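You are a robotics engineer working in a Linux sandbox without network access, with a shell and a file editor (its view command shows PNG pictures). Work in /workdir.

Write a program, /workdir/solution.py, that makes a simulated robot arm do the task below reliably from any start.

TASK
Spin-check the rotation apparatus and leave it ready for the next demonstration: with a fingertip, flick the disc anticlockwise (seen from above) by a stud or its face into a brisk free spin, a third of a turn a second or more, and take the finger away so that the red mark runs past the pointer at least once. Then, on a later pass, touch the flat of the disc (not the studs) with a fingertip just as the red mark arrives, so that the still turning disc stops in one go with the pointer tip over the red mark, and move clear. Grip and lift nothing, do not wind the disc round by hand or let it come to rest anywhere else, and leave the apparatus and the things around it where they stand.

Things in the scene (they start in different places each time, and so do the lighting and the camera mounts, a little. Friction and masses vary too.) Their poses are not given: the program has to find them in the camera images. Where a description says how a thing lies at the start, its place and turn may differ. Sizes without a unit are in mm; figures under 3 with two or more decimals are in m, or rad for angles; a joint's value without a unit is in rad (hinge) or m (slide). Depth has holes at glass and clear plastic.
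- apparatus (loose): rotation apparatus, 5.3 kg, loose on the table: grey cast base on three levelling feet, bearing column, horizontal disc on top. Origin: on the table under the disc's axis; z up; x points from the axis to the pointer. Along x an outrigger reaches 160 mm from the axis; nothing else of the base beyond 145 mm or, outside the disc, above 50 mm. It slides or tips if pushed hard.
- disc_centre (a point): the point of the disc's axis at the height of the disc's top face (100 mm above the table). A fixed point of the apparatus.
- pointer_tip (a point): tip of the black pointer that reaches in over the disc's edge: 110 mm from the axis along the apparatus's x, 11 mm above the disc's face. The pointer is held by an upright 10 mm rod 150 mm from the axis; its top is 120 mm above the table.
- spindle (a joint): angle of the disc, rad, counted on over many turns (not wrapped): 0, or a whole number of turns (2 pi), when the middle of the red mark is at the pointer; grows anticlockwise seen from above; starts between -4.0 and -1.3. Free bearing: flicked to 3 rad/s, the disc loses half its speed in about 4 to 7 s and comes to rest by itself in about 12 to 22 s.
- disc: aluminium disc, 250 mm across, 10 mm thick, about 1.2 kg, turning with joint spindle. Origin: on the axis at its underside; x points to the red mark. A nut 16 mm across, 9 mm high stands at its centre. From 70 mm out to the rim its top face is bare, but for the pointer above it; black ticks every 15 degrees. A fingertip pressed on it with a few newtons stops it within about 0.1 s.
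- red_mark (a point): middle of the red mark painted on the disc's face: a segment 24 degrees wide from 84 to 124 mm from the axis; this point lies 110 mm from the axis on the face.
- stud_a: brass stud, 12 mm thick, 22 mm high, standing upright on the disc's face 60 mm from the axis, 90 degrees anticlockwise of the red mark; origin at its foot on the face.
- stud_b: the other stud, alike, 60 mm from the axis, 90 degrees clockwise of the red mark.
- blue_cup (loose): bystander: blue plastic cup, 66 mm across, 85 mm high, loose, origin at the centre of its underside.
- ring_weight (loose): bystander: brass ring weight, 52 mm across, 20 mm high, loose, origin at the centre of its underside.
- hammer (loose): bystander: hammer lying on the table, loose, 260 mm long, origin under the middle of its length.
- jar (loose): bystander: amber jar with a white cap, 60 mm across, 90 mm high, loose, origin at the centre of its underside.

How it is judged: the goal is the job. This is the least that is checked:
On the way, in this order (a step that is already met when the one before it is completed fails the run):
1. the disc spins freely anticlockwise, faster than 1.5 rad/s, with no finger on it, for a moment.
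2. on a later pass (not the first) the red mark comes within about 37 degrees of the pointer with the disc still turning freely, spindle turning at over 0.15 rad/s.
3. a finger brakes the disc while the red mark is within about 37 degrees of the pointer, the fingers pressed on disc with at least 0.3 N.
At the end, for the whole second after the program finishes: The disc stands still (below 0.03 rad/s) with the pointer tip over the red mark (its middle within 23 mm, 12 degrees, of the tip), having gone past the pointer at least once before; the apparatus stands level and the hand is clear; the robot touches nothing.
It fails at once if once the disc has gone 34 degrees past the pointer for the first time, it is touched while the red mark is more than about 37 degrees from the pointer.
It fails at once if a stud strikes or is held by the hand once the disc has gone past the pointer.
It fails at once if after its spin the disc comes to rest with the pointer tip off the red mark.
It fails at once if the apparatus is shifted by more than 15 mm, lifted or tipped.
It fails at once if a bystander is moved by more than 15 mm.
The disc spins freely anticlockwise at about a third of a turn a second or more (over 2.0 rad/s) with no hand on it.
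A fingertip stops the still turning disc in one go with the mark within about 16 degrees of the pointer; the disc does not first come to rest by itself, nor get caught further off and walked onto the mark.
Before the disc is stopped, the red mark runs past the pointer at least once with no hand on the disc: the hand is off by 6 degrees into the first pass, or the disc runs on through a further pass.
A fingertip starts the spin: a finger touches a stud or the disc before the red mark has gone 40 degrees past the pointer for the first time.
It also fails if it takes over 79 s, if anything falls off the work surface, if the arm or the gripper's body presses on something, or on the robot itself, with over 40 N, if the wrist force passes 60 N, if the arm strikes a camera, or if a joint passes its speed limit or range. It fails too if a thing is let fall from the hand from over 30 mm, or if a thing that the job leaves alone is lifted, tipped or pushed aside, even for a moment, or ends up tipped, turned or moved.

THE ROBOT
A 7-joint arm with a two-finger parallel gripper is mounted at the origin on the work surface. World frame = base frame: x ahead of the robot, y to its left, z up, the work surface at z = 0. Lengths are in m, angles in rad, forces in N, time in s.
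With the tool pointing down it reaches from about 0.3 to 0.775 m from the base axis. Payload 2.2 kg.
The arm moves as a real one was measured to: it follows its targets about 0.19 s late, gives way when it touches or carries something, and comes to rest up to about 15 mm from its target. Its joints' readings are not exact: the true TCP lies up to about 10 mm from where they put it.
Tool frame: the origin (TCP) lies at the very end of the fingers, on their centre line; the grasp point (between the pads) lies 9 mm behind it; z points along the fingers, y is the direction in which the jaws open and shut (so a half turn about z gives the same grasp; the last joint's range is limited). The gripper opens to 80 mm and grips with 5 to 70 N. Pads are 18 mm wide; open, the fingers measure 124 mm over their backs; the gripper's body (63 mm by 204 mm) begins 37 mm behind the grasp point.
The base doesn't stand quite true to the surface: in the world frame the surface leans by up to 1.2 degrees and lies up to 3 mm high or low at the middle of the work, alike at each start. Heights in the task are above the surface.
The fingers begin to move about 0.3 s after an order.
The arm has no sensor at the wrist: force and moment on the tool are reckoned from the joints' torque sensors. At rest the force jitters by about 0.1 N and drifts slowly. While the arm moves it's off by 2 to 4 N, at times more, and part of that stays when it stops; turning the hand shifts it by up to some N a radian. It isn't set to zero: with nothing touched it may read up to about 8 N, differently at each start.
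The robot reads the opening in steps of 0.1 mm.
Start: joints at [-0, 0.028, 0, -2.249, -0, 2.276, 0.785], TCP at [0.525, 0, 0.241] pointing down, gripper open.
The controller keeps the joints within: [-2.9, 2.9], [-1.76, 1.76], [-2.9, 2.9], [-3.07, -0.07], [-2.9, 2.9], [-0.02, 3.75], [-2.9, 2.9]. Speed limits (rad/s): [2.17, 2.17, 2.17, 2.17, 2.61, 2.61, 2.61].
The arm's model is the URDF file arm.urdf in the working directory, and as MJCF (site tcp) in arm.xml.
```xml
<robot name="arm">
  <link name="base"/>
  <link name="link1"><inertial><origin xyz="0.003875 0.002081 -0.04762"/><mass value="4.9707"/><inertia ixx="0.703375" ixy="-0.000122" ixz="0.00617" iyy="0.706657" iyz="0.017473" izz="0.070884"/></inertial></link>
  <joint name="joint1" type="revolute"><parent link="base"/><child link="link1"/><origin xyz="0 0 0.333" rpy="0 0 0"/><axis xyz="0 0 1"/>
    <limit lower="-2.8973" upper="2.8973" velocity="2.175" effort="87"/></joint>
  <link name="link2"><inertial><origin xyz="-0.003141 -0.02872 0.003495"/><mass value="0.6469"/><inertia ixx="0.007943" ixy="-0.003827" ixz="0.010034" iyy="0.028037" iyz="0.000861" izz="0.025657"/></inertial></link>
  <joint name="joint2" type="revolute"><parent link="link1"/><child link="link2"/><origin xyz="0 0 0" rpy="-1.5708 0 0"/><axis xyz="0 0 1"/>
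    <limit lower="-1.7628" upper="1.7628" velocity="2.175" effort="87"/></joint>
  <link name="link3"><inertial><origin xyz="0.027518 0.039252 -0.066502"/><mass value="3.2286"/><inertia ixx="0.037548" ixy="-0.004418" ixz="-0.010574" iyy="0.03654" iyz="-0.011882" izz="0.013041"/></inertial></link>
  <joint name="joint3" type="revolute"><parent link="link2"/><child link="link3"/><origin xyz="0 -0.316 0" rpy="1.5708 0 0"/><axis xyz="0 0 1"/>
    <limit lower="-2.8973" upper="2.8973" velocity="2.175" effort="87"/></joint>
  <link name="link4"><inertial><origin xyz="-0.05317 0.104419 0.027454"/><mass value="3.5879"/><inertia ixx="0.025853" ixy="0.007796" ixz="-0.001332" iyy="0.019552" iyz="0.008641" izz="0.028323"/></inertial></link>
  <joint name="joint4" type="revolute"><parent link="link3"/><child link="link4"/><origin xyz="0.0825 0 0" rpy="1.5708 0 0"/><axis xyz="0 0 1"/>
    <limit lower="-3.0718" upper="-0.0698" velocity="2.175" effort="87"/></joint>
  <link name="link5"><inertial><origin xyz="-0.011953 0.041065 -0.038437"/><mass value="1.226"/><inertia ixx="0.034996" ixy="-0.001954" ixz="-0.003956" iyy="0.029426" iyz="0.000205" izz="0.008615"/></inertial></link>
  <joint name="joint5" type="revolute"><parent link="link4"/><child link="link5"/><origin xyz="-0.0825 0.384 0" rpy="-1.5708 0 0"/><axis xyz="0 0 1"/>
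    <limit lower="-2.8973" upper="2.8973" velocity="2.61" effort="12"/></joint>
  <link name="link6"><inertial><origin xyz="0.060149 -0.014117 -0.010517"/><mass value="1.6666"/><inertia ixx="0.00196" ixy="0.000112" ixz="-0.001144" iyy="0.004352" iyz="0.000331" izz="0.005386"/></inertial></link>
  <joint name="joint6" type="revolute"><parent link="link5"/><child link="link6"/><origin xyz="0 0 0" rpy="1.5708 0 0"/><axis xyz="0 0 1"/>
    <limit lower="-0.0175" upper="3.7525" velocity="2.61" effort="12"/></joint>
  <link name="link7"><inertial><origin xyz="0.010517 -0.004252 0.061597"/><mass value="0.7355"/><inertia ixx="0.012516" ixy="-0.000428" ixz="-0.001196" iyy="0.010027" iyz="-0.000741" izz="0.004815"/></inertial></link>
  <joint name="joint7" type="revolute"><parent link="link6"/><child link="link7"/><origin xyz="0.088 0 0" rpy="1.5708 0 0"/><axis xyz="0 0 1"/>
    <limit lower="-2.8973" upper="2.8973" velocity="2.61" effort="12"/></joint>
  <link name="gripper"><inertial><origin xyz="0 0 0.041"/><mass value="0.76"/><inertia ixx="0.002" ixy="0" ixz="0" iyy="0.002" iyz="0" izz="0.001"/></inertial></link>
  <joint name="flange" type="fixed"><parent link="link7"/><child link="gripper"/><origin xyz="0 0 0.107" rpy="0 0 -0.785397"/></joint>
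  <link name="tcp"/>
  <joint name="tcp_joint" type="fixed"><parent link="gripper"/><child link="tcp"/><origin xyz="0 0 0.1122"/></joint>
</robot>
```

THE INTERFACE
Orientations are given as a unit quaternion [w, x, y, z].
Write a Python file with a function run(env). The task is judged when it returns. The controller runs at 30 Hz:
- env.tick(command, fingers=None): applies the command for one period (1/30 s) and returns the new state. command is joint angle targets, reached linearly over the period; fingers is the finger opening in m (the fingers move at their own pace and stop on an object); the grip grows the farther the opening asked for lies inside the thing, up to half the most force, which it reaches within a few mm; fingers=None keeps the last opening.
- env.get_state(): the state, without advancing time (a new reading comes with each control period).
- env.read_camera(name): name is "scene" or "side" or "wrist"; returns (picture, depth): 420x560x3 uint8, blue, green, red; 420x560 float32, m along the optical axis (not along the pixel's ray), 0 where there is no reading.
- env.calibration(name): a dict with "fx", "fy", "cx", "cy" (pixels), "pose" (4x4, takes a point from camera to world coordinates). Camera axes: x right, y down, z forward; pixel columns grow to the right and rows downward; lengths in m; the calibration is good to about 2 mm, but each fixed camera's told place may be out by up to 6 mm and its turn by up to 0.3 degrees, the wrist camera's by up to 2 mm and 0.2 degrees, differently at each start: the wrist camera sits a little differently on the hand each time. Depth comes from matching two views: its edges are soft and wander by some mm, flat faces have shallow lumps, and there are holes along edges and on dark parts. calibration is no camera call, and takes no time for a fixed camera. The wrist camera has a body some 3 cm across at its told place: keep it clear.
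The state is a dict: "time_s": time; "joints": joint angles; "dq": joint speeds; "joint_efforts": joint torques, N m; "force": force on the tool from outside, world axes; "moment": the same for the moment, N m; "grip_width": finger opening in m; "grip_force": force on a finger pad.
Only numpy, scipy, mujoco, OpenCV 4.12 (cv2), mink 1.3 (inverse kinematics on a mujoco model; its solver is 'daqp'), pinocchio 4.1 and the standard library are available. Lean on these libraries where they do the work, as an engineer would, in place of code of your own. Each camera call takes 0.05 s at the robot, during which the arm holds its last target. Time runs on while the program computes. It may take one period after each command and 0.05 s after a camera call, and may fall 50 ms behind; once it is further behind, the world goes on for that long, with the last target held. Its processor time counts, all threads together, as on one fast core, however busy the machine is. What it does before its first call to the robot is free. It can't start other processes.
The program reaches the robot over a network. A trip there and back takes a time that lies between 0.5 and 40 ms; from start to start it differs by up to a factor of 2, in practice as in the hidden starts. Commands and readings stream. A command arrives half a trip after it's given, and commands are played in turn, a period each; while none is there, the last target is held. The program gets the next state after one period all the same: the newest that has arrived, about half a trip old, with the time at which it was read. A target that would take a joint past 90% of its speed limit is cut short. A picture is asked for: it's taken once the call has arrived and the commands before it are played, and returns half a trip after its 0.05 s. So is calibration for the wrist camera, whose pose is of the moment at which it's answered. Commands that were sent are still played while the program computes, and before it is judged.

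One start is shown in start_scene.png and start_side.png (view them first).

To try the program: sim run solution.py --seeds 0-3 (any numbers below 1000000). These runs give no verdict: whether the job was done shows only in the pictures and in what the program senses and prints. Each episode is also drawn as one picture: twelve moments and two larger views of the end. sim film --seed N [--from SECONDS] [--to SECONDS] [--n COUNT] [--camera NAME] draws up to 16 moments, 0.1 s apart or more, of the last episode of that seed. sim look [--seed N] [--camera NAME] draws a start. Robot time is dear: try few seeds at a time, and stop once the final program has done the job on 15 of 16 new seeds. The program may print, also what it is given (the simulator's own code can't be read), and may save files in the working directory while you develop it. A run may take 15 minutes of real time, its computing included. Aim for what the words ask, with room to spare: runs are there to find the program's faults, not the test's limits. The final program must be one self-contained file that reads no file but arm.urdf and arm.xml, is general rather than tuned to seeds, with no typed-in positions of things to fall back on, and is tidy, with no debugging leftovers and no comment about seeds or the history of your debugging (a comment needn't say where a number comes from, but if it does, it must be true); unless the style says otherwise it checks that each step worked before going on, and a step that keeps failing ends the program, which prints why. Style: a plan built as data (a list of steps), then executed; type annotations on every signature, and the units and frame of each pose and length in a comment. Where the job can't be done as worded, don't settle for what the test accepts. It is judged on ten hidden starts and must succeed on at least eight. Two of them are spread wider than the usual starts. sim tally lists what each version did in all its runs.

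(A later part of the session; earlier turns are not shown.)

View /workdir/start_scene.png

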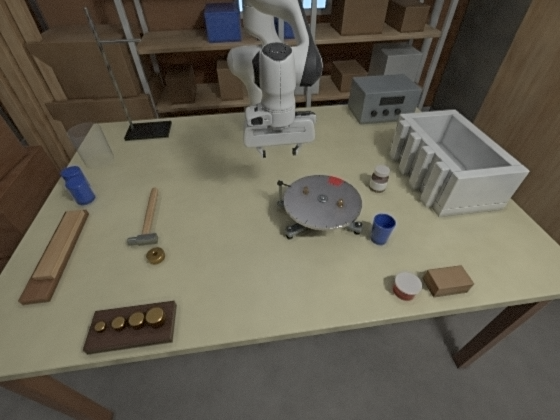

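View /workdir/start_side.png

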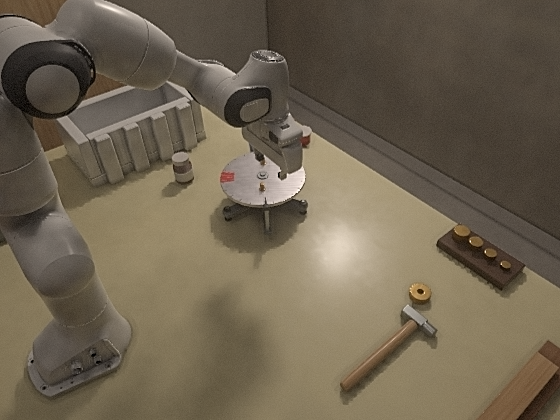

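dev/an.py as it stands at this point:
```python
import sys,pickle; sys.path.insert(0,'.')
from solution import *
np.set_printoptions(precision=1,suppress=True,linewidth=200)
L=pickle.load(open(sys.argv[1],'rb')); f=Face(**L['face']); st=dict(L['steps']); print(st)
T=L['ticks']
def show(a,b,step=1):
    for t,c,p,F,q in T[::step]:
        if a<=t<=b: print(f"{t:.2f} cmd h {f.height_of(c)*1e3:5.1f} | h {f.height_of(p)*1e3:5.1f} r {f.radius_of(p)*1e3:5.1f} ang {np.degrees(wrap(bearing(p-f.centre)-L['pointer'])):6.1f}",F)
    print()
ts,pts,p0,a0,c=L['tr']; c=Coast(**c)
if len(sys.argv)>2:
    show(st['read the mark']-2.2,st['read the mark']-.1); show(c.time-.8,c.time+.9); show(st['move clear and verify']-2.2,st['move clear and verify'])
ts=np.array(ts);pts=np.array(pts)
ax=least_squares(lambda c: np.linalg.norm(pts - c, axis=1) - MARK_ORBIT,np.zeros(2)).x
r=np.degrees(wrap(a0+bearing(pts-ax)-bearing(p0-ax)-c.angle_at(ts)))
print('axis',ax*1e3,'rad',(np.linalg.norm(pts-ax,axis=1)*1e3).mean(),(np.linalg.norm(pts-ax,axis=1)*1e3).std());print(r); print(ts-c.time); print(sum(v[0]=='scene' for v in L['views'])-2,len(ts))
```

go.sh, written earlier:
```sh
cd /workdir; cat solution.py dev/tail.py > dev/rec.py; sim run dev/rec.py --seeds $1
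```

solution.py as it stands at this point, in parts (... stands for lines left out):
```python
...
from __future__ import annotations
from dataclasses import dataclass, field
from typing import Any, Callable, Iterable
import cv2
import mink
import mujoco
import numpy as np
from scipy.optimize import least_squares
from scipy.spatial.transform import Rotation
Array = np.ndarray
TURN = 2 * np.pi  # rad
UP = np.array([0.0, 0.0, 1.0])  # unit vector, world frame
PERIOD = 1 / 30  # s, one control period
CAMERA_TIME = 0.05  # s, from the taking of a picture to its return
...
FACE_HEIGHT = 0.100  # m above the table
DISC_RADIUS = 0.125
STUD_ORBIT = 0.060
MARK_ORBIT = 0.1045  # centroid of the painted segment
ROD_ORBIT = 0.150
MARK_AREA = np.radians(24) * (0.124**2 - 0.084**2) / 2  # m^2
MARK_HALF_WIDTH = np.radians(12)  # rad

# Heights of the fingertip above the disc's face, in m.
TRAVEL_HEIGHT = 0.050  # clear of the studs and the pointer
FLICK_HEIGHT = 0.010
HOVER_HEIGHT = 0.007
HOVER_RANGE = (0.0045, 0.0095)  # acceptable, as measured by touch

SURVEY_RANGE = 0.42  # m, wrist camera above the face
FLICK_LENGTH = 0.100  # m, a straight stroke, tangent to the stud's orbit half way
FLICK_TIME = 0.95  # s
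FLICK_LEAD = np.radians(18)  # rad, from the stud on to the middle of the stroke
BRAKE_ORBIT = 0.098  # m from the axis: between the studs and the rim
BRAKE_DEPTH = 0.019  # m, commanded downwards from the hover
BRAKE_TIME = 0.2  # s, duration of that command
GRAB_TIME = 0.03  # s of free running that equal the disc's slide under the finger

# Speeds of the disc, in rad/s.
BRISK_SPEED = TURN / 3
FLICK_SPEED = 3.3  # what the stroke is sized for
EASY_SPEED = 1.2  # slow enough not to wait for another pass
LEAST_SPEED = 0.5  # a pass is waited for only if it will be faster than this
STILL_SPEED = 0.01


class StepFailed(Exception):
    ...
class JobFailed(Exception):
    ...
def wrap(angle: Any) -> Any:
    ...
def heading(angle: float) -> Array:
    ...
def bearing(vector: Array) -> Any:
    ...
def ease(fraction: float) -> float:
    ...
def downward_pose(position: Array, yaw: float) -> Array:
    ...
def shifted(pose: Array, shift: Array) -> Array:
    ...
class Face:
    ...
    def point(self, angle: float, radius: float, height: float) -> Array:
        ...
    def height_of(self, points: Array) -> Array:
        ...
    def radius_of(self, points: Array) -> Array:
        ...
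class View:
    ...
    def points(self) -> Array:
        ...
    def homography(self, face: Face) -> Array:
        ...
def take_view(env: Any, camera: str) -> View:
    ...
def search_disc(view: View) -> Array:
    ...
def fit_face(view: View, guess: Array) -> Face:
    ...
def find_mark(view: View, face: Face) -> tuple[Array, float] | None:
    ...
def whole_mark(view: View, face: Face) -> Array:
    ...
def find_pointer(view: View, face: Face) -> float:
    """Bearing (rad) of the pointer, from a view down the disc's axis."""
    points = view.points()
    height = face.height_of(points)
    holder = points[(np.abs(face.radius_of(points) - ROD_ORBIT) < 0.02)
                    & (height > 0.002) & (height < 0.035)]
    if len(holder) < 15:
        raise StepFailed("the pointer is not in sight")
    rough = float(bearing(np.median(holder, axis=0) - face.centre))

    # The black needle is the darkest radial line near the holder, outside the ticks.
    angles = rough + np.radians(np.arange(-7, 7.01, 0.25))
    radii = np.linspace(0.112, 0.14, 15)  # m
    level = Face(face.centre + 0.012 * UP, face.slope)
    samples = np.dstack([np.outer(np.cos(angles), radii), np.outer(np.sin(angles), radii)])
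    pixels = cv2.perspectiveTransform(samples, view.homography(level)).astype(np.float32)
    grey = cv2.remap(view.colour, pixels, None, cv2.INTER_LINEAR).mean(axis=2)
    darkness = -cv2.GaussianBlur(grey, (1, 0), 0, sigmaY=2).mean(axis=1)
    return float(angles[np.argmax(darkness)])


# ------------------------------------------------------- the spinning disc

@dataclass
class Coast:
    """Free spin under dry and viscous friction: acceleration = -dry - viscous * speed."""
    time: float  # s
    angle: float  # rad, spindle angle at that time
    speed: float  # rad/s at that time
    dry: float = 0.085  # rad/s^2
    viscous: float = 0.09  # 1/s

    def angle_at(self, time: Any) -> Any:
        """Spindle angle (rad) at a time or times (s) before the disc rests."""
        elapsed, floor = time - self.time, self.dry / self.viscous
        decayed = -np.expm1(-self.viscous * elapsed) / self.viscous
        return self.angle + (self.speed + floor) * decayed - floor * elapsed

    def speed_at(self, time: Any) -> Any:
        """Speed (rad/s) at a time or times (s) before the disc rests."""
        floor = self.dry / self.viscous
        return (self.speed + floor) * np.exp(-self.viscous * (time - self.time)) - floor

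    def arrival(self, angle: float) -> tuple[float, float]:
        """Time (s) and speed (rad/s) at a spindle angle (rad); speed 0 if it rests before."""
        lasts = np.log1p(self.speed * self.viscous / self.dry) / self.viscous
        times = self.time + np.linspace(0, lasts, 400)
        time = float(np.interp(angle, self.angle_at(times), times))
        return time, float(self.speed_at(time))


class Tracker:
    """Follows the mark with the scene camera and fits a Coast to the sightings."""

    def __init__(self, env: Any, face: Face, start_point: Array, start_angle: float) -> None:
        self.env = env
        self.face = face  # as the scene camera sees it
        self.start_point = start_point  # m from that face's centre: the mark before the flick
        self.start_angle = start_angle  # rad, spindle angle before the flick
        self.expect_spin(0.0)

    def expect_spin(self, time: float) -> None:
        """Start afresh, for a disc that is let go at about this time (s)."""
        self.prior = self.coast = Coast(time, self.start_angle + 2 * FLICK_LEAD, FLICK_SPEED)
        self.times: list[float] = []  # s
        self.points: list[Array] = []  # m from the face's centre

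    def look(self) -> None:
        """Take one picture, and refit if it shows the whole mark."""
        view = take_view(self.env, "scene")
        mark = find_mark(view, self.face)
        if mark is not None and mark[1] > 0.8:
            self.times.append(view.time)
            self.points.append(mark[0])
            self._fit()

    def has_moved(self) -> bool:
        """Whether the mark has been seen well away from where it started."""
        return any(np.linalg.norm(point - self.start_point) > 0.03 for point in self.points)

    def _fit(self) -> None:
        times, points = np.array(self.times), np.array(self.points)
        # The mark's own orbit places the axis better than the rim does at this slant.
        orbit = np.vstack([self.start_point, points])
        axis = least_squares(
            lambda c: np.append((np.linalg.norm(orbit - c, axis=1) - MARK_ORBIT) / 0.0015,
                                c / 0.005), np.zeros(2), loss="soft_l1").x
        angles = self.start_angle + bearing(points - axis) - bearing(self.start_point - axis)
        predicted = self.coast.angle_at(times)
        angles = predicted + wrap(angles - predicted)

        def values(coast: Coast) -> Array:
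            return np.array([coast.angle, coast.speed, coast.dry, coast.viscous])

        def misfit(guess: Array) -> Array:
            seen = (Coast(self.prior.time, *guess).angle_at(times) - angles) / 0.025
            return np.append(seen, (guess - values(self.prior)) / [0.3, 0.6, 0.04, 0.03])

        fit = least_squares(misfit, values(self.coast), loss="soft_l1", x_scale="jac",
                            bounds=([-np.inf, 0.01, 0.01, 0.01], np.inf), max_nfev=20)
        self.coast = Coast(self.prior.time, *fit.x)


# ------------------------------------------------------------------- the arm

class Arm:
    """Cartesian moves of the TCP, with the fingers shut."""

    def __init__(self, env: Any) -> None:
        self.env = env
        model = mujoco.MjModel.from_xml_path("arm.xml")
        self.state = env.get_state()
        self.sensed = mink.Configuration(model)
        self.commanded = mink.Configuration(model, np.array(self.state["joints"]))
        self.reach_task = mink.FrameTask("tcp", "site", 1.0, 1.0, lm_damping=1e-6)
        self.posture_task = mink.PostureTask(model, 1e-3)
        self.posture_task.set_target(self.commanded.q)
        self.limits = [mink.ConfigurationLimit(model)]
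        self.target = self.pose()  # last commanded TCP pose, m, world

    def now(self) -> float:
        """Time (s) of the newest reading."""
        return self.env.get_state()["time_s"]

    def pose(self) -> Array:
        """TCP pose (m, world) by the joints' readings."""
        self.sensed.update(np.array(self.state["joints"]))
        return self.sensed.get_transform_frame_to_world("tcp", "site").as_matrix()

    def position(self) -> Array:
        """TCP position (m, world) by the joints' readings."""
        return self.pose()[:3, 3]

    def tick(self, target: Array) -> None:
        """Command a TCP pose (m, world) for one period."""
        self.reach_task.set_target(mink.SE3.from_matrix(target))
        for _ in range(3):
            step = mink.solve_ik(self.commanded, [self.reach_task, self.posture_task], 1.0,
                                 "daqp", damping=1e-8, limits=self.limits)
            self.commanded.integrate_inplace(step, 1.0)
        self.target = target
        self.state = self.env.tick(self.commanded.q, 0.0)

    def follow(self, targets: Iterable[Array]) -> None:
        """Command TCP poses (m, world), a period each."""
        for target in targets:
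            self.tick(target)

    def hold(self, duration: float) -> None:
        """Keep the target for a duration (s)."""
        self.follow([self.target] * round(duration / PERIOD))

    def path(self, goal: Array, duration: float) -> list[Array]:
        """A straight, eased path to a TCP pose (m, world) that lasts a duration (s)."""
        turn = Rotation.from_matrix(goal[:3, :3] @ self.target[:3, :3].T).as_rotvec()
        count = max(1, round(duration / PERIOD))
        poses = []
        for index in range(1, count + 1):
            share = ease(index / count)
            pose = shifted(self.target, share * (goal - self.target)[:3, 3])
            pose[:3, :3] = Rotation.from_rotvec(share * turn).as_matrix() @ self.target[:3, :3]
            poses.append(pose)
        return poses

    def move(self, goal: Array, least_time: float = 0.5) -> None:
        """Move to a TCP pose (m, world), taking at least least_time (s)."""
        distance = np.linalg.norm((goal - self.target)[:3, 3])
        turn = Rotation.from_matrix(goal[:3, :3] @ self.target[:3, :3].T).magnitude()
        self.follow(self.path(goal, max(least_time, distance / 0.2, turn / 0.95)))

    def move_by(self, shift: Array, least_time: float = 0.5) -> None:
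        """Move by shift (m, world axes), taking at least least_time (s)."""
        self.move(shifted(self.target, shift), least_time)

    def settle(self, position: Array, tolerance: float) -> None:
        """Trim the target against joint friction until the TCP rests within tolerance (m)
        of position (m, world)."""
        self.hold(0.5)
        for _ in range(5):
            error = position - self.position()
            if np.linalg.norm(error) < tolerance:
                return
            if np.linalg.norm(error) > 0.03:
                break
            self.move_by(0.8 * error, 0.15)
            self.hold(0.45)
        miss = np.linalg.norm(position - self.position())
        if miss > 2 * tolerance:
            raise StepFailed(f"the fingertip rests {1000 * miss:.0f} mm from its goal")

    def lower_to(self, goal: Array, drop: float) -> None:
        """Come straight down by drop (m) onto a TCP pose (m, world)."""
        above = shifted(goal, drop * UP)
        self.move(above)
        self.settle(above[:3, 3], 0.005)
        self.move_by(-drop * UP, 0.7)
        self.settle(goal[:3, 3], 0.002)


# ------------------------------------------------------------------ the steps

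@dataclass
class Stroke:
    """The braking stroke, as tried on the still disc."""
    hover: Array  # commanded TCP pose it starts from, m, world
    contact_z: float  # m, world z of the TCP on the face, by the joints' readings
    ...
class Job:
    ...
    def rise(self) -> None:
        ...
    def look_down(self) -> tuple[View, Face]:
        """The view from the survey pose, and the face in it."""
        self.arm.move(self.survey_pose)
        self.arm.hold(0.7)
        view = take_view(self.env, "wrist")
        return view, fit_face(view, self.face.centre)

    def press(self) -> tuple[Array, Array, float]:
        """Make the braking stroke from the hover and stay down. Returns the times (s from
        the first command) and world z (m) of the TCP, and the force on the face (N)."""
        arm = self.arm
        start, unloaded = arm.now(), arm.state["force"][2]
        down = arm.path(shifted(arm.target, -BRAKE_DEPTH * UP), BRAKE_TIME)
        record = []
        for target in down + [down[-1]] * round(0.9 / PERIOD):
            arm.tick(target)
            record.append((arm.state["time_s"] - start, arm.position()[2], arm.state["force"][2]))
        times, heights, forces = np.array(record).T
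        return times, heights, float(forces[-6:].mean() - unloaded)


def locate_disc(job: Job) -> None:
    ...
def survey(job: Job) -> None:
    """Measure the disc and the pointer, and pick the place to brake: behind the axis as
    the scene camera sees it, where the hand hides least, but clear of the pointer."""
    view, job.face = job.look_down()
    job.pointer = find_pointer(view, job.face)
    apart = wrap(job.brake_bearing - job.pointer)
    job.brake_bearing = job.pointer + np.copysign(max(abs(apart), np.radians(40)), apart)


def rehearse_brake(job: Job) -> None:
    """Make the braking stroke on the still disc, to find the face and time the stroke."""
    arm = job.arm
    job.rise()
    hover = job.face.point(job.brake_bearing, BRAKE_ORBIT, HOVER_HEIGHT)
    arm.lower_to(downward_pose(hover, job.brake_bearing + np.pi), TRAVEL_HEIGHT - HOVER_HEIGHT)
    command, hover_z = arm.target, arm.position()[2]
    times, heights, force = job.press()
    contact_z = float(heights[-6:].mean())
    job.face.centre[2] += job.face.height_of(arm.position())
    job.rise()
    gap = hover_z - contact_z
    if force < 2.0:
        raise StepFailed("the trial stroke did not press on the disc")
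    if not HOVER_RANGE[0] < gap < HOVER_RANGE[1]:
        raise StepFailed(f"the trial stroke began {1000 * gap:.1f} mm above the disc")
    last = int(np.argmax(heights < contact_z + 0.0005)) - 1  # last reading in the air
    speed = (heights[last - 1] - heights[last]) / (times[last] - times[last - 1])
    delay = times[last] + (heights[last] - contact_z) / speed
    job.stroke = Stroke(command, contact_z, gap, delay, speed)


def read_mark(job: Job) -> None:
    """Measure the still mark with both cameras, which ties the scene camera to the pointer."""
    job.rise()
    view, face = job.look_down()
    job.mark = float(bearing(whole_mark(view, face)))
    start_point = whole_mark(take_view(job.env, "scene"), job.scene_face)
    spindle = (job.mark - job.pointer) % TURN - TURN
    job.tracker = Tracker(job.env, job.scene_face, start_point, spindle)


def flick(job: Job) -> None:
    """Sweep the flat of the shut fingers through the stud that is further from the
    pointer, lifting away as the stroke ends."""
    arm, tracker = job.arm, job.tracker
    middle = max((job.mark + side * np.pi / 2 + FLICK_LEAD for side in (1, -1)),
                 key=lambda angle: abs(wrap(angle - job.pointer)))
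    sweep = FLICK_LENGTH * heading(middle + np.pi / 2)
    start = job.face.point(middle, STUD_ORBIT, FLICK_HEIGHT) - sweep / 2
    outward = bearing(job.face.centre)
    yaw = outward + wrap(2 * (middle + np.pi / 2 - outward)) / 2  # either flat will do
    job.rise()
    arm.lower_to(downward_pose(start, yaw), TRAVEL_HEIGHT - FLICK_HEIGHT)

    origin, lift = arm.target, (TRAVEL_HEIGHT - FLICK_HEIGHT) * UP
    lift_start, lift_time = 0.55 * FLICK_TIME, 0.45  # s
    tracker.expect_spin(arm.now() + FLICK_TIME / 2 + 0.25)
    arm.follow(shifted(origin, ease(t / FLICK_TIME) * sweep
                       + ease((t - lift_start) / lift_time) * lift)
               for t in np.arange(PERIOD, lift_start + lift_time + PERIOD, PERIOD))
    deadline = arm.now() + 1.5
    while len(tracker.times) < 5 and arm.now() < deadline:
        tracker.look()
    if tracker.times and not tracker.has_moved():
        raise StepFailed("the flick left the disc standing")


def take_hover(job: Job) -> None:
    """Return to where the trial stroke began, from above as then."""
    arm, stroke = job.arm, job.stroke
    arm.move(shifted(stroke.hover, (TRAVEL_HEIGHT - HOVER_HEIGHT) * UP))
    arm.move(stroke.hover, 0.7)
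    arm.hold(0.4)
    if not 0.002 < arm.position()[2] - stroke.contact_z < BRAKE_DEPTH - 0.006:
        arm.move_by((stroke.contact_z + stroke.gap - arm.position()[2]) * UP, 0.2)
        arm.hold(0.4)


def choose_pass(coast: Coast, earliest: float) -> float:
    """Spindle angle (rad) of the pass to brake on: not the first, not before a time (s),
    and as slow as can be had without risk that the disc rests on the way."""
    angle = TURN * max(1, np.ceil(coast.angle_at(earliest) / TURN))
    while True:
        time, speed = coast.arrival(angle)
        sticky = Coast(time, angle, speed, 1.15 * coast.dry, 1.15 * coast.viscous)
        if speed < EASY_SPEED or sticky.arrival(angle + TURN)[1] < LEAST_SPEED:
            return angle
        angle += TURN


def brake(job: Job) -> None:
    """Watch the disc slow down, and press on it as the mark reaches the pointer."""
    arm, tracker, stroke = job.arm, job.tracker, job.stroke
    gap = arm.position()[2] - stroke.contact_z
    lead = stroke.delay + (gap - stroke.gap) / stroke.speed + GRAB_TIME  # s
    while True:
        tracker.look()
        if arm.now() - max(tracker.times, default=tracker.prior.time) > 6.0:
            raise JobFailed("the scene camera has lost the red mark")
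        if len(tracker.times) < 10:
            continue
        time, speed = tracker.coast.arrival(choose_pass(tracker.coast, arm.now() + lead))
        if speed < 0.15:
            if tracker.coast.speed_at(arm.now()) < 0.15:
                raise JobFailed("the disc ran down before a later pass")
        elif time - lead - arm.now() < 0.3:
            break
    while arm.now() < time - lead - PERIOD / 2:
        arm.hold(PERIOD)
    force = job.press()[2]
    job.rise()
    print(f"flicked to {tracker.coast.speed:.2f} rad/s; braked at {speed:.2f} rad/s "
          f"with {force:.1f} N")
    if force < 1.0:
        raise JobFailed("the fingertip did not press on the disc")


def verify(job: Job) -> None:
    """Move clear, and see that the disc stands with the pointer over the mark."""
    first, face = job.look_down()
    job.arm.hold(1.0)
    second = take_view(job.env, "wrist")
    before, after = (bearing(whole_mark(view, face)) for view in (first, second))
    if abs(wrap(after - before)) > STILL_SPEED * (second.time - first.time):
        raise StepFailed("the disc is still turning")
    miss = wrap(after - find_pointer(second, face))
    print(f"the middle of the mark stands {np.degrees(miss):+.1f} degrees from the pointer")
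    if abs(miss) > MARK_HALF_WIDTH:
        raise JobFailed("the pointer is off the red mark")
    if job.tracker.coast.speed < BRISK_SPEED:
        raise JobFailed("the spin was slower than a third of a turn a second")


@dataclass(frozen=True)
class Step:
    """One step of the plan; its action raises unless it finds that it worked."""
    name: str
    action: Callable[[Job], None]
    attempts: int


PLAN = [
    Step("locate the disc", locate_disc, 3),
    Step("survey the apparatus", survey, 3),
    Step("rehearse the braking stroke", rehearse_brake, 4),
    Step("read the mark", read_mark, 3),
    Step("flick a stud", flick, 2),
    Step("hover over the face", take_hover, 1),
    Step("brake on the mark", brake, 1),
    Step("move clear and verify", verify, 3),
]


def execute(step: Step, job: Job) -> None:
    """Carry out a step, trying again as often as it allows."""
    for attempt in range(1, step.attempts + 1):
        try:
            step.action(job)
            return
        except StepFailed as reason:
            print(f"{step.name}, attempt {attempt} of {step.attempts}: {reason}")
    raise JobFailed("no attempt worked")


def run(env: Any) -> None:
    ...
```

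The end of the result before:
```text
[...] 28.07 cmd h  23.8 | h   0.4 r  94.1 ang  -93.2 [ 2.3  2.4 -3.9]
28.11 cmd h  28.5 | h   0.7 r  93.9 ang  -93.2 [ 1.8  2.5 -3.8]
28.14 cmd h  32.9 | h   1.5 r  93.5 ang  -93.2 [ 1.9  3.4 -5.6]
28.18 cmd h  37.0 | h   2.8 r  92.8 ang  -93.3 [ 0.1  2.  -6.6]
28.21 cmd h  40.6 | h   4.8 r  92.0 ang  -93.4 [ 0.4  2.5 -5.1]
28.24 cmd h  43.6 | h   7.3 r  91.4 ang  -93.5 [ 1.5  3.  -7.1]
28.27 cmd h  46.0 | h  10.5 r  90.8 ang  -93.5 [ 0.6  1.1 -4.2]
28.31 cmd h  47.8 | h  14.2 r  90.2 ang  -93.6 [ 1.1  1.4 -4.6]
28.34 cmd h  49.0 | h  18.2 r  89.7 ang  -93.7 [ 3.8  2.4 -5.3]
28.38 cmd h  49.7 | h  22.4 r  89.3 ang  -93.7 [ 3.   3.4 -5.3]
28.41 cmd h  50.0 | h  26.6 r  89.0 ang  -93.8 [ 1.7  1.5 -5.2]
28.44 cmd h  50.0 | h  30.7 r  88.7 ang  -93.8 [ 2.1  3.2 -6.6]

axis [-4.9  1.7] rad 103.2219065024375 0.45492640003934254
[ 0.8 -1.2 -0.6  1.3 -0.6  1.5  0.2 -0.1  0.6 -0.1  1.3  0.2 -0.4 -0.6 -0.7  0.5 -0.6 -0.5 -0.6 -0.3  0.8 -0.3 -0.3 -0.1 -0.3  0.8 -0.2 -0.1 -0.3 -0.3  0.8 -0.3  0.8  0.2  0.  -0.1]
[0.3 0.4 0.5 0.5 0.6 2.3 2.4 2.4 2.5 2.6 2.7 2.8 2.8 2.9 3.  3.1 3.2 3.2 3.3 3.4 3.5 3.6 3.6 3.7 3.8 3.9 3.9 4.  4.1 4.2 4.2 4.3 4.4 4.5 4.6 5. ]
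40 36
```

```bash
cd /workdir; cat > dev/model.py <<'E'
import pickle,numpy as np,mujoco
class Sim:
    def __init__(s,P,q):
        s.M=mujoco.MjModel.from_xml_path('arm.xml');s.M.opt.gravity[:]=0;s.M.opt.timestep=1/240;s.D=mujoco.MjData(s.M);s.D.qpos[:]=q
        s.M.dof_frictionloss[:]=P[:7]; s.M.dof_damping[:]=np.array([4,6,5,5,3,2,1])*P[7:14]; s.M.dof_solimp[:,:2]=[.99,.999]; s.M.dof_solref[:,0]=.01
        s.delay=P[14]; s.kx=P[15]; s.kq=P[16]; s.kd=P[17]; s.bias=np.array(P[18:25]); s.T=[0];s.U=[np.array(q)];s.J=np.zeros((6,7)); mujoco.mj_forward(s.M,s.D)
    def to(s,t,u):
        if t-s.T[-1]>.04: s.T.append(t-1/30); s.U.append(s.U[-1])
        s.T.append(t);s.U.append(np.array(u)); D=s.D
        T=np.array(s.T[-12:]);U=np.array(s.U[-12:])
        while D.time<t-1e-4:
            x=np.interp(D.time-s.delay,T,np.arange(len(T)));i=min(int(x),len(T)-2);ud=U[i]+(x-i)*(U[i+1]-U[i])
            mujoco.mj_jacSite(s.M,D,s.J[:3],s.J[3:],0);e=ud-D.qpos;J=s.J
            D.qfrc_applied[:]=s.kq*np.array([40,30,50,25,35,25,10])*e+J.T@(s.kx*np.array([750,750,750,15,15,15])*(J@e)-s.kd*np.array([37,37,37,2,2,2])*(J@D.qvel))+s.bias
            mujoco.mj_step(s.M,D)
        return D.qpos.copy()
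if __name__=='__main__':
    from scipy.optimize import least_squares
    np.set_printoptions(precision=3,suppress=True,linewidth=200)
    log,shots=pickle.load(open('dev/probe.pkl','rb'))
    Q=np.array([l[2]['joints'] for l in log])
    def res(P):
        s=Sim(P,shots[0]['state']['joints']); return (np.array([s.to(l[2]['time_s'],l[1]) for l in log])-Q).ravel()
    P0=np.r_[.6,.8,.5,.8,.3,.6,.2,np.ones(7),.05,1,1,1,np.zeros(7)]
    print(res(P0).reshape(-1,7).std(0))
    r=least_squares(lambda P:np.r_[res(P),.003*(P-P0)],P0,diff_step=None,jac=lambda P:(lambda f:np.stack([(np.r_[res(P+d),.003*(P+d-P0)]-f)/.004 for d in np.eye(25)*.004],1))(np.r_[res(P),.003*(P-P0)]),max_nfev=15,bounds=(np.r_[np.zeros(18),-np.ones(7)*3],10))
    print(r.x,res(r.x).reshape(-1,7).std(0)*1e3); np.save('dev/P.npy',r.x)
E
time python3 dev/model.py
```

```text
[0.006 0.017 0.004 0.014 0.007 0.016 0.024]
[ 1.328  1.166  1.101  0.794  0.983  1.02   0.305  2.026  1.446  2.534  1.534  1.9    1.871  1.489  0.105  0.428  1.49   0.6    0.353  1.009 -0.204 -0.876 -0.149 -0.136  0.008] [0.545 1.014 0.946 1.611 1.161 1.863 1.628]

real	0m27.298s
user	0m30.130s
sys	0m0.130s
```

```bash
cd /workdir; cat > dev/fl.py <<'E'
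import sys; sys.path[:0]=['.','dev']
import solution as S
from solution import *
from model import Sim
np.set_printoptions(precision=1,suppress=True,linewidth=220)
P=np.load('dev/P.npy')
class Env:
    def __init__(s,P):
        s.q=np.array([0,.028,0,-2.249,0,2.276,.785]);s.s=Sim(P,s.q);s.t=0
    def get_state(s): return dict(time_s=s.t,joints=s.q,force=np.zeros(3))
    def tick(s,u,f): s.t+=1/30; s.q=s.s.to(s.t,u); return s.get_state()
def trial(strategy,c,middle,P=P):
    arm=Arm(Env(P)); face=Face(np.array([*c,.1]),np.zeros(2)); arm.move(downward_pose(face.point(0,-.05,.3),0)); arm.hold(.5)
    rec=[]; tk=arm.tick
    d=heading(middle+np.pi/2); out=bearing(face.centre); yaw=out+wrap(2*(middle+np.pi/2-out))/2
    go=strategy(arm,face,middle,d,yaw)
    def tick(t): tk(t); rec.append(arm.position()-face.centre)
    rec.append(arm.position()-face.centre); arm.tick=tick; go(); arm.hold(.5); R=np.array(rec)*1e3
    s=R@d; v=np.gradient(s)*30; k=np.argmax(v); w=(s>-36)&(np.arange(len(s))<=k)
    return [s[0],R[:,2].min(),R[w,2].max(),(R[w]@heading(middle)).min(),(R[w]@heading(middle)).max(),v.max(),s[k],arm.now()]
def stroke(arm,sweep,T=.95,ls=.55):
    o=arm.target; l=ls*T
    arm.follow(shifted(o,ease(t/T)*sweep+ease((t-l)/.45)*.04*UP) for t in np.arange(PERIOD,l+.45+PERIOD,PERIOD))
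def base(arm,face,m,d,yaw):
    arm.lower_to(downward_pose(face.point(m,.06,.01)-.05*d,yaw),.04); return lambda:stroke(arm,.1*d)
def lead(arm,face,m,d,yaw):
    g=downward_pose(face.point(m,.06,.01)-.05*d,yaw)
    arm.lower_to(shifted(g,-.02*d+.008*UP),.035); arm.move_by(.02*d); arm.settle(g[:3,3],.002); return lambda:stroke(arm,.1*d)
def table(st,P=P):
    A=np.array([trial(st,c,m,P) for c in ((.45,-.1),(.57,.05),(.66,.12)) for m in np.arange(8)*np.pi/4+.2])
    print(st.__name__,'s0 zmin zmax latmin latmax vmax s@v t'); print(A.min(0));print(A.max(0)); return A
if __name__=='__main__':
    print(table(base)[8:16]); print(table(lead)[8:16])
E
python3 dev/fl.py
```

```text
base s0 zmin zmax latmin latmax vmax s@v t
[-51.4  -1.3   2.2  54.4  56.7 175.7  -8.4   6.4]
[-48.1  11.7  21.5  63.4  69.1 224.5   7.4   8.5]
[[-49.3   8.4  10.   61.2  64.3 220.6   5.9   6.6]
 [-49.5   0.8   5.8  62.8  66.2 198.5  -1.1   7.1]
 [-48.1  -0.8   3.9  60.8  61.9 183.3  -2.5   6.5]
 [-48.6   2.7   6.3  55.7  58.3 200.9   0.6   6.4]
 [-49.8   9.7  12.5  61.4  61.7 216.1   1.2   6.6]
 [-50.5  10.8  15.7  55.1  58.1 185.2   3.1   8.2]
 [-51.1  11.7  21.5  61.4  62.8 180.2  -4.    6.4]
 [-51.4   9.8  16.2  61.3  62.4 206.6   1.4   6.5]]
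lead s0 zmin zmax latmin latmax vmax s@v t
[-51.8   3.1   5.6  55.3  58.  179.6  -6.4   8.1]
[-49.3  11.6  17.1  61.8  65.7 228.1   7.5  11.9]
[[-50.2   5.6   9.3  60.9  62.9 225.8   4.3   9.4]
 [-50.6   6.    7.9  59.2  62.4 204.6   1.3   8.8]
 [-50.9   4.1   6.7  61.8  62.8 185.6   0.4   8.7]
 [-50.6   7.1   8.6  58.7  61.2 203.3   2.4   8.1]
 [-49.3  10.4  10.8  58.9  59.6 216.2   1.9  10. ]
 [-50.3  11.2  16.3  55.4  58.  185.3   3.3   9.2]
 [-50.2  11.1  17.1  61.1  62.6 181.9  -0.9   9.8]
 [-50.6  11.4  14.   61.1  62.3 209.9   1.4   8.7]]
```

```bash
cd /workdir; cat > dev/fl2.py <<'E'
from fl import *
def mk(k,tc,h,b=0):
    def comp(arm,face,m,d,yaw):
        arm.lower_to(downward_pose(face.point(m,.06,h)-.05*d,yaw),.04)
        def go():
            o=arm.target;T=.95;l=.55*T; c=(b-k*(d@heading(bearing(face.centre))))
            arm.follow(shifted(o,ease(t/T)*.1*d+(c*ease(t/tc)+ease((t-l)/.45)*.04)*UP) for t in np.arange(PERIOD,l+.45+PERIOD,PERIOD))
        return go
    return comp
rng=np.random.default_rng(0)
for a in [(.009,.5,.01),(.009,.35,.01),(.012,.5,.01),(.012,.35,.01)]:
    print(a); A=table(mk(*a))
print(A[:,1:3].T)
for sc in (.6,1.4):
    Q=P.copy();Q[:7]*=sc; print(sc); table(mk(.010,.42,.01),Q)
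for gap,depth,T in [(.007,.019,.2),(.005,.015,.4),(.005,.015,.5),(.004,.014,.6)]:
  for c in ((.45,-.1),(.57,.05),(.66,.12)):
    arm=Arm(Env(P)); face=Face(np.array([*c,.1]),np.zeros(2)); arm.move(downward_pose(face.point(0,-.05,.3),0))
    arm.lower_to(downward_pose(face.point(np.pi,.098,gap),0),.043); arm.hold(1); z0=arm.position()[2]
    dn=arm.path(shifted(arm.target,-depth*UP),T); z=[]
    for t in dn+[dn[-1]]*20: arm.tick(t); z.append(z0-arm.position()[2])
    z=np.array(z);v=np.gradient(z)*30
    print(gap,depth,T,[(round((np.argmax(z>g)+1)/30,2),round(v[np.argmax(z>g)]*1e3)) for g in (gap-.002,gap,gap+.002)],round(z[-1]*1e3,1))
E
PYTHONPATH=dev python3 dev/fl2.py
```

```text
Traceback (most recent call last):
  File "/workdir/dev/fl2.py", line 1, in <module>
    from fl import *
  File "/workdir/dev/fl.py", line 2, in <module>
    import solution as S
  File "/workdir/solution.py", line 17, in <module>
    import cv2
ModuleNotFoundError: No module named 'cv2'
```

```bash
cd /workdir; python3 dev/fl2.py
```

```text
(0.009, 0.5, 0.01)
comp s0 zmin zmax latmin latmax vmax s@v t
[-51.4   6.2   6.9  53.8  57.6 177.5 -10.6   6.4]
[-48.1  11.7  13.7  63.4  69.4 224.5   7.4   8.5]
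(0.009, 0.35, 0.01)
comp s0 zmin zmax latmin latmax vmax s@v t
[-51.4   7.    8.1  53.8  57.9 179.1 -10.6   6.4]
[-48.1  11.4  12.3  63.6  69.4 224.5   7.4   8.5]
(0.012, 0.5, 0.01)
comp s0 zmin zmax latmin latmax vmax s@v t
[-51.4   4.7   8.8  53.6  57.8 178.2 -10.8   6.4]
[-48.1  11.4  13.6  63.5  69.5 224.5   7.4   8.5]
(0.012, 0.35, 0.01)
comp s0 zmin zmax latmin latmax vmax s@v t
[-51.4   3.9   5.2  53.6  57.8 180.2 -10.8   6.4]
[-48.1  11.5  14.   63.6  69.5 224.5   7.4   8.5]
[[ 9.5  9.9 10.8  8.7  9.2  6.   8.2  9.8  9.  11.3  9.8 10.   9.7  5.8  8.6  8.2 11.4  9.3 11.4 11.5 10.4  5.6  3.9  6.9]
 [10.1 13.1 12.1  9.7  9.5  6.3  8.4 11.1 10.  12.3 13.7 11.7 11.5  6.2  9.   8.8 11.4  9.8 14.  12.4 12.2  6.5  5.2  8.1]]
0.6
comp s0 zmin zmax latmin latmax vmax s@v t
[-51.3   8.7   9.7  52.6  57.3 181.9  -9.3   6.4]
[-48.4  10.8  15.2  62.2  67.4 228.5   7.9   7.5]
1.4
comp s0 zmin zmax latmin latmax vmax s@v t
[-51.2   3.1   6.4  52.4  54.8 175.8 -16.6   7.2]
[-49.2  11.7  11.8  66.7  72.4 223.9   7.9   8.6]
0.007 0.019 0.2 [(np.float64(0.33), 75), (np.float64(0.37), 78), (np.float64(0.4), 75)] 19.7
0.007 0.019 0.2 [(np.float64(0.33), 80), (np.float64(0.37), 83), (np.float64(0.37), 83)] 20.6
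0.007 0.019 0.2 [(np.float64(0.33), 82), (np.float64(0.33), 82), (np.float64(0.37), 85)] 20.9
0.005 0.015 0.4 [(np.float64(0.4), 43), (np.float64(0.43), 50), (np.float64(0.47), 53)] 15.6
0.005 0.015 0.4 [(np.float64(0.4), 46), (np.float64(0.43), 52), (np.float64(0.47), 56)] 16.0
0.005 0.015 0.4 [(np.float64(0.4), 47), (np.float64(0.43), 54), (np.float64(0.47), 58)] 16.2
0.005 0.015 0.5 [(np.float64(0.43), 37), (np.float64(0.5), 47), (np.float64(0.53), 48)] 15.5
0.005 0.015 0.5 [(np.float64(0.43), 39), (np.float64(0.47), 45), (np.float64(0.53), 50)] 15.9
0.005 0.015 0.5 [(np.float64(0.43), 40), (np.float64(0.47), 47), (np.float64(0.53), 52)] 16.0
0.004 0.014 0.6 [(np.float64(0.43), 25), (np.float64(0.5), 35), (np.float64(0.57), 40)] 14.4
0.004 0.014 0.6 [(np.float64(0.43), 27), (np.float64(0.5), 37), (np.float64(0.57), 42)] 14.7
0.004 0.014 0.6 [(np.float64(0.43), 27), (np.float64(0.5), 38), (np.float64(0.57), 44)] 14.8
```

```bash
cd /workdir; cat > dev/ed.py <<'E'
s=open('solution.py').read()
def rep(a,b):
    global s
    assert s.count(a)==1,a
    s=s.replace(a,b)
def between(a,b,new):
    global s
    i=s.index(a); j=s.index(b,i); s=s[:i]+new+s[j:]
rep("HOVER_HEIGHT = 0.007\nHOVER_RANGE = (0.0045, 0.0095)","HOVER_HEIGHT = 0.0055\nHOVER_RANGE = (0.0035, 0.008)")
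rep("BRAKE_ORBIT = 0.098","FLICK_SAG = 0.009  # m lost to joint friction in a stroke towards the robot, gained in one away\nBRAKE_ORBIT = 0.100")
rep("BRAKE_DEPTH = 0.019","BRAKE_DEPTH = 0.015")
rep("BRAKE_TIME = 0.2 ","BRAKE_TIME = 0.55 ")
rep("FLICK_SPEED = 3.3","FLICK_SPEED = 3.6")
rep('''        self.state = env.get_state()
        self.sensed''','''        self.sensed''')
rep('np.array(self.state["joints"]))\n        self.reach','np.array(env.get_state()["joints"]))\n        self.reach')
rep('self.sensed.update(np.array(self.state["joints"]))','self.sensed.update(np.array(self.env.get_state()["joints"]))')
rep('self.state = self.env.tick(','self.env.tick(')
rep('''    def tick(self, target''','''    def lift_force(self) -> float:
        """Upward force (N, world z) on the tool; it has an unknown offset."""
        return self.env.get_state()["force"][2]

    def tick(self, target''')
rep('''    hover: Array  # commanded TCP pose it starts from, m, world
''','')
rep('''    def press(self)''','''    def still_mark(self) -> tuple[float, float]:
        """Bearings (rad) of the mark and of the pointer; the disc must be at rest."""
        first, face = self.look_down()
        self.arm.hold(0.8)
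        second = take_view(self.env, "wrist")
        before, after = (float(bearing(whole_mark(view, face))) for view in (first, second))
        if abs(wrap(after - before)) > STILL_SPEED * (second.time - first.time):
            raise StepFailed("the disc is still turning")
        return after, find_pointer(second, face)

    def hover(self, z: float) -> None:
        """Bring the fingertip down to a world z (m) over the place to brake. The last bit is
        measured first, so it comes from above and joint friction is taken up alike each time."""
        arm = self.arm
        above = downward_pose(self.face.point(self.brake_bearing, BRAKE_ORBIT, TRAVEL_HEIGHT),
                              self.brake_bearing + np.pi)
        arm.move(above)
        arm.move_by((z + 0.009 - above[2, 3]) * UP, 0.55)
        arm.hold(0.45)
        arm.move_by((z - arm.position()[2]) * UP, 0.25)

    def press(self)''')
rep('arm.now(), arm.state["force"][2]','arm.now(), arm.lift_force()')
rep('(arm.state["time_s"] - start, arm.position()[2], arm.state["force"][2])','(arm.now() - start, arm.position()[2], arm.lift_force())')
rep("round(0.9 / PERIOD)","round(0.7 / PERIOD)")
rep('''    view, job.face = job.look_down()
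    job.pointer = find_pointer(view, job.face)
''','''    view, face = job.look_down()
    job.pointer = find_pointer(view, face)
    job.face = Face(face.centre, (face.slope + job.scene_face.slope) / 2)
''')
between('''    job.rise()
    hover = job.face''','''    times, heights, force''','''    job.hover(job.face.point(job.brake_bearing, BRAKE_ORBIT, HOVER_HEIGHT)[2])
    arm.hold(0.7)
    hover_z = arm.position()[2]
''')
rep("Stroke(command, contact_z","Stroke(contact_z")
rep('''    job.rise()
    view, face = job.look_down()
    job.mark = float(bearing(whole_mark(view, face)))
''','''    job.rise()
    job.mark, job.pointer = job.still_mark()
''')
rep('''    job.rise()
    arm.lower_to(downward_pose(start''','''    arm.lower_to(downward_pose(start''')
between("    origin, lift = arm.target","    deadline =",'''    origin = arm.target
    sag = -FLICK_SAG * heading(middle + np.pi / 2) @ heading(outward)
    tracker.expect_spin(arm.now() + FLICK_TIME / 2 + 0.2)
    for share in np.linspace(0, 1, round(FLICK_TIME / PERIOD) + 1)[1:]:
        rise = sag * ease(share / 0.37)
        rise += (TRAVEL_HEIGHT - FLICK_HEIGHT - sag) * ease(2 * share - 1)
        arm.tick(shifted(origin, ease(share) * sweep + rise * UP))
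''')
between('''    """Return to where the trial''','\n\ndef choose_pass','''    """Return to where the trial stroke began."""
    job.hover(job.stroke.contact_z + job.stroke.gap)
''')
rep('''    gap = arm.position()[2] - stroke.contact_z
    lead = stroke.delay + (gap - stroke.gap) / stroke.speed + GRAB_TIME  # s
''','')
rep('''            continue
        time, speed''','''            continue
        gap = arm.position()[2] - stroke.contact_z
        lead = stroke.delay + (gap - stroke.gap) / stroke.speed + GRAB_TIME  # s
        time, speed''')
rep('''    force = job.press()[2]
''','''    _, heights, force = job.press()
''')
rep('''    if force < 1.0:
        raise JobFailed("the fingertip did not press on the disc")''','''    if abs(heights[-1] - stroke.contact_z) > 0.002:
        raise JobFailed("the fingertip did not come to rest on the face")''')
between("    first, face = job.look_down()\n    job.arm.hold(1.0)",'    print(f"the middle','''    mark, pointer = job.still_mark()
    miss = wrap(mark - pointer)
''')
rep('''its action raises unless it finds that it worked."""
    name: str
    action: Callable[[Job], None]''','''its actions raise if they find that they did not work."""
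    name: str
    actions: tuple[Callable[[Job], None], ...]''')
between("PLAN = [","\n\ndef execute",'''PLAN = [
    Step("locate the disc", (locate_disc,), attempts=3),
    Step("survey the apparatus", (survey,), attempts=3),
    Step("rehearse the braking stroke", (rehearse_brake,), attempts=4),
    Step("flick a stud", (read_mark, flick), attempts=3),
    Step("brake on the mark", (take_hover, brake), attempts=1),
    Step("move clear and verify", (verify,), attempts=3),
]
''')
rep("            step.action(job)\n","            for action in step.actions:\n                action(job)\n")
open('solution.py','w').write(s)
E
python3 dev/ed.py
sed -i "s/self.state\[/self.env.get_state()[/g" dev/tail.py
sed -i "s/read the mark/flick a stud/g" dev/an.py
cat >> dev/an.py <<'E'
H=np.array([(t,f.height_of(p)*1e3,f.radius_of(p)*1e3,np.linalg.norm(F)) for t,_,p,F,q in T])
k=(H[:,0]>c.time-.7)&(H[:,0]<c.time+.05); print('flick h',H[k,1][::2],'\n r',H[k,2][::2],'F',H[k,3].max())
k=(H[:,0]>c.time+1)&(H[:,0]<st['move clear and verify']-2.2); print('hover min h',H[k,1].min(),'r',H[k,2][-1],'rawF',H[:,3].max())
E
bash dev/go.sh 0-3; for f in $(ls -t dev/log_* | head -4); do echo $f; python3 dev/an.py $f; done
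```

```text
seed 0: ran (21.92 s, 0.12 s of it while the program computed)
  peaks (forces smoothed over 0.04 s; joint_speed as a share of its limit): {'wrist_N': 14.3, 'joint_speed': 0.34}
  printed:
    rehearse the braking stroke, attempt 1 of 4: the trial stroke did not press on the disc
    rehearse the braking stroke, attempt 2 of 4: the trial stroke began 8.3 mm above the disc
    rehearse the braking stroke, attempt 3 of 4: the trial stroke began 8.2 mm above the disc
    rehearse the braking stroke, attempt 4 of 4: the trial stroke began 8.2 mm above the disc
    stopped at 'rehearse the braking stroke': no attempt worked
    [('locate t', 0.0), ('survey t', 0.2), ('rehearse', 1.9)]
    centre [0.6067 0.0019 0.1048] ptr -1.65291097273722
    dev/log_598_7.pkl
seed 1: ran (21.93 s, 0.12 s of it while the program computed)
  peaks (forces smoothed over 0.04 s; joint_speed as a share of its limit): {'wrist_N': 15.57, 'joint_speed': 0.44}
  printed:
    rehearse the braking stroke, attempt 1 of 4: the trial stroke began 10.7 mm above the disc
    rehearse the braking stroke, attempt 2 of 4: the trial stroke began 8.1 mm above the disc
    rehearse the braking stroke, attempt 3 of 4: the trial stroke began 8.1 mm above the disc
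    rehearse the braking stroke, attempt 4 of 4: the trial stroke began 8.1 mm above the disc
    stopped at 'rehearse the braking stroke': no attempt worked
    [('locate t', 0.0), ('survey t', 0.2), ('rehearse', 1.9)]
    centre [0.5684 0.0134 0.1046] ptr -1.2298221073259406
    dev/log_570_17.pkl
seed 2: ran (21.93 s, 0.14 s of it while the program computed)
  peaks (forces smoothed over 0.04 s; joint_speed as a share of its limit): {'wrist_N': 15.03, 'joint_speed': 0.43}
  printed:
    rehearse the braking stroke, attempt 1 of 4: the trial stroke began 9.3 mm above the disc
    rehearse the braking stroke, attempt 2 of 4: the trial stroke began 8.1 mm above the disc
    rehearse the braking stroke, attempt 3 of 4: the trial stroke began 8.1 mm above the disc
    rehearse the braking stroke, attempt 4 of 4: the trial stroke began 8.1 mm above the disc
    stopped at 'rehearse the braking stroke': no attempt worked
    [('locate t', 0.0), ('survey t', 0.2), ('rehearse', 1.9)]
    centre [0.5767 0.0454 0.1052] ptr 0.17462907371973557
    dev/log_570_54.pkl
seed 3: ran (21.89 s, 0.07 s of it while the program computed)
  peaks (forces smoothed over 0.04 s; joint_speed as a share of its limit): {'wrist_N': 15.44, 'joint_speed': 0.44}
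  printed:
    rehearse the braking stroke, attempt 1 of 4: the trial stroke began 12.4 mm above the disc
    rehearse the braking stroke, attempt 2 of 4: the trial stroke began 8.2 mm above the disc
    rehearse the braking stroke, attempt 3 of 4: the trial stroke began 8.1 mm above the disc
    rehearse the braking stroke, attempt 4 of 4: the trial stroke began 8.1 mm above the disc
    stopped at 'rehearse the braking stroke': no attempt worked
    [('locate t', 0.0), ('survey t', 0.1), ('rehearse', 1.8)]
    centre [0.5744 0.0051 0.1049] ptr -1.464310943381354
    dev/log_571_10.pkl
seed 0 drawn, picture: /workdir/pics/film_7_0.png
seed 1 drawn, picture: /workdir/pics/film_7_1.png
seed 2 drawn, picture: /workdir/pics/film_7_2.png
seed 3 drawn, picture: /workdir/pics/film_7_3.png
4 run
dev/log_571_10.pkl
{'locate the disc': 0.0, 'survey the apparatus': 0.1167, 'rehearse the braking stroke': 1.8167}
dev/log_570_54.pkl
{'locate the disc': 0.0, 'survey the apparatus': 0.1917, 'rehearse the braking stroke': 1.8667}
dev/log_570_17.pkl
{'locate the disc': 0.0, 'survey the apparatus': 0.1667, 'rehearse the braking stroke': 1.8583}
dev/log_598_7.pkl
{'locate the disc': 0.0, 'survey the apparatus': 0.1583, 'rehearse the braking stroke': 1.8583}
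Traceback (most recent call last):
  File "/workdir/dev/an.py", line 10, in <module>
    ts,pts,p0,a0,c=L['tr']; c=Coast(**c)
                   ~^^^^^^
KeyError: 'tr'
Traceback (most recent call last):
  File "/workdir/dev/an.py", line 10, in <module>
    ts,pts,p0,a0,c=L['tr']; c=Coast(**c)
                   ~^^^^^^
KeyError: 'tr'
Traceback (most recent call last):
  File "/workdir/dev/an.py", line 10, in <module>
    ts,pts,p0,a0,c=L['tr']; c=Coast(**c)
                   ~^^^^^^
KeyError: 'tr'
Traceback (most recent call last):
  File "/workdir/dev/an.py", line 10, in <module>
    ts,pts,p0,a0,c=L['tr']; c=Coast(**c)
                   ~^^^^^^
KeyError: 'tr'
```

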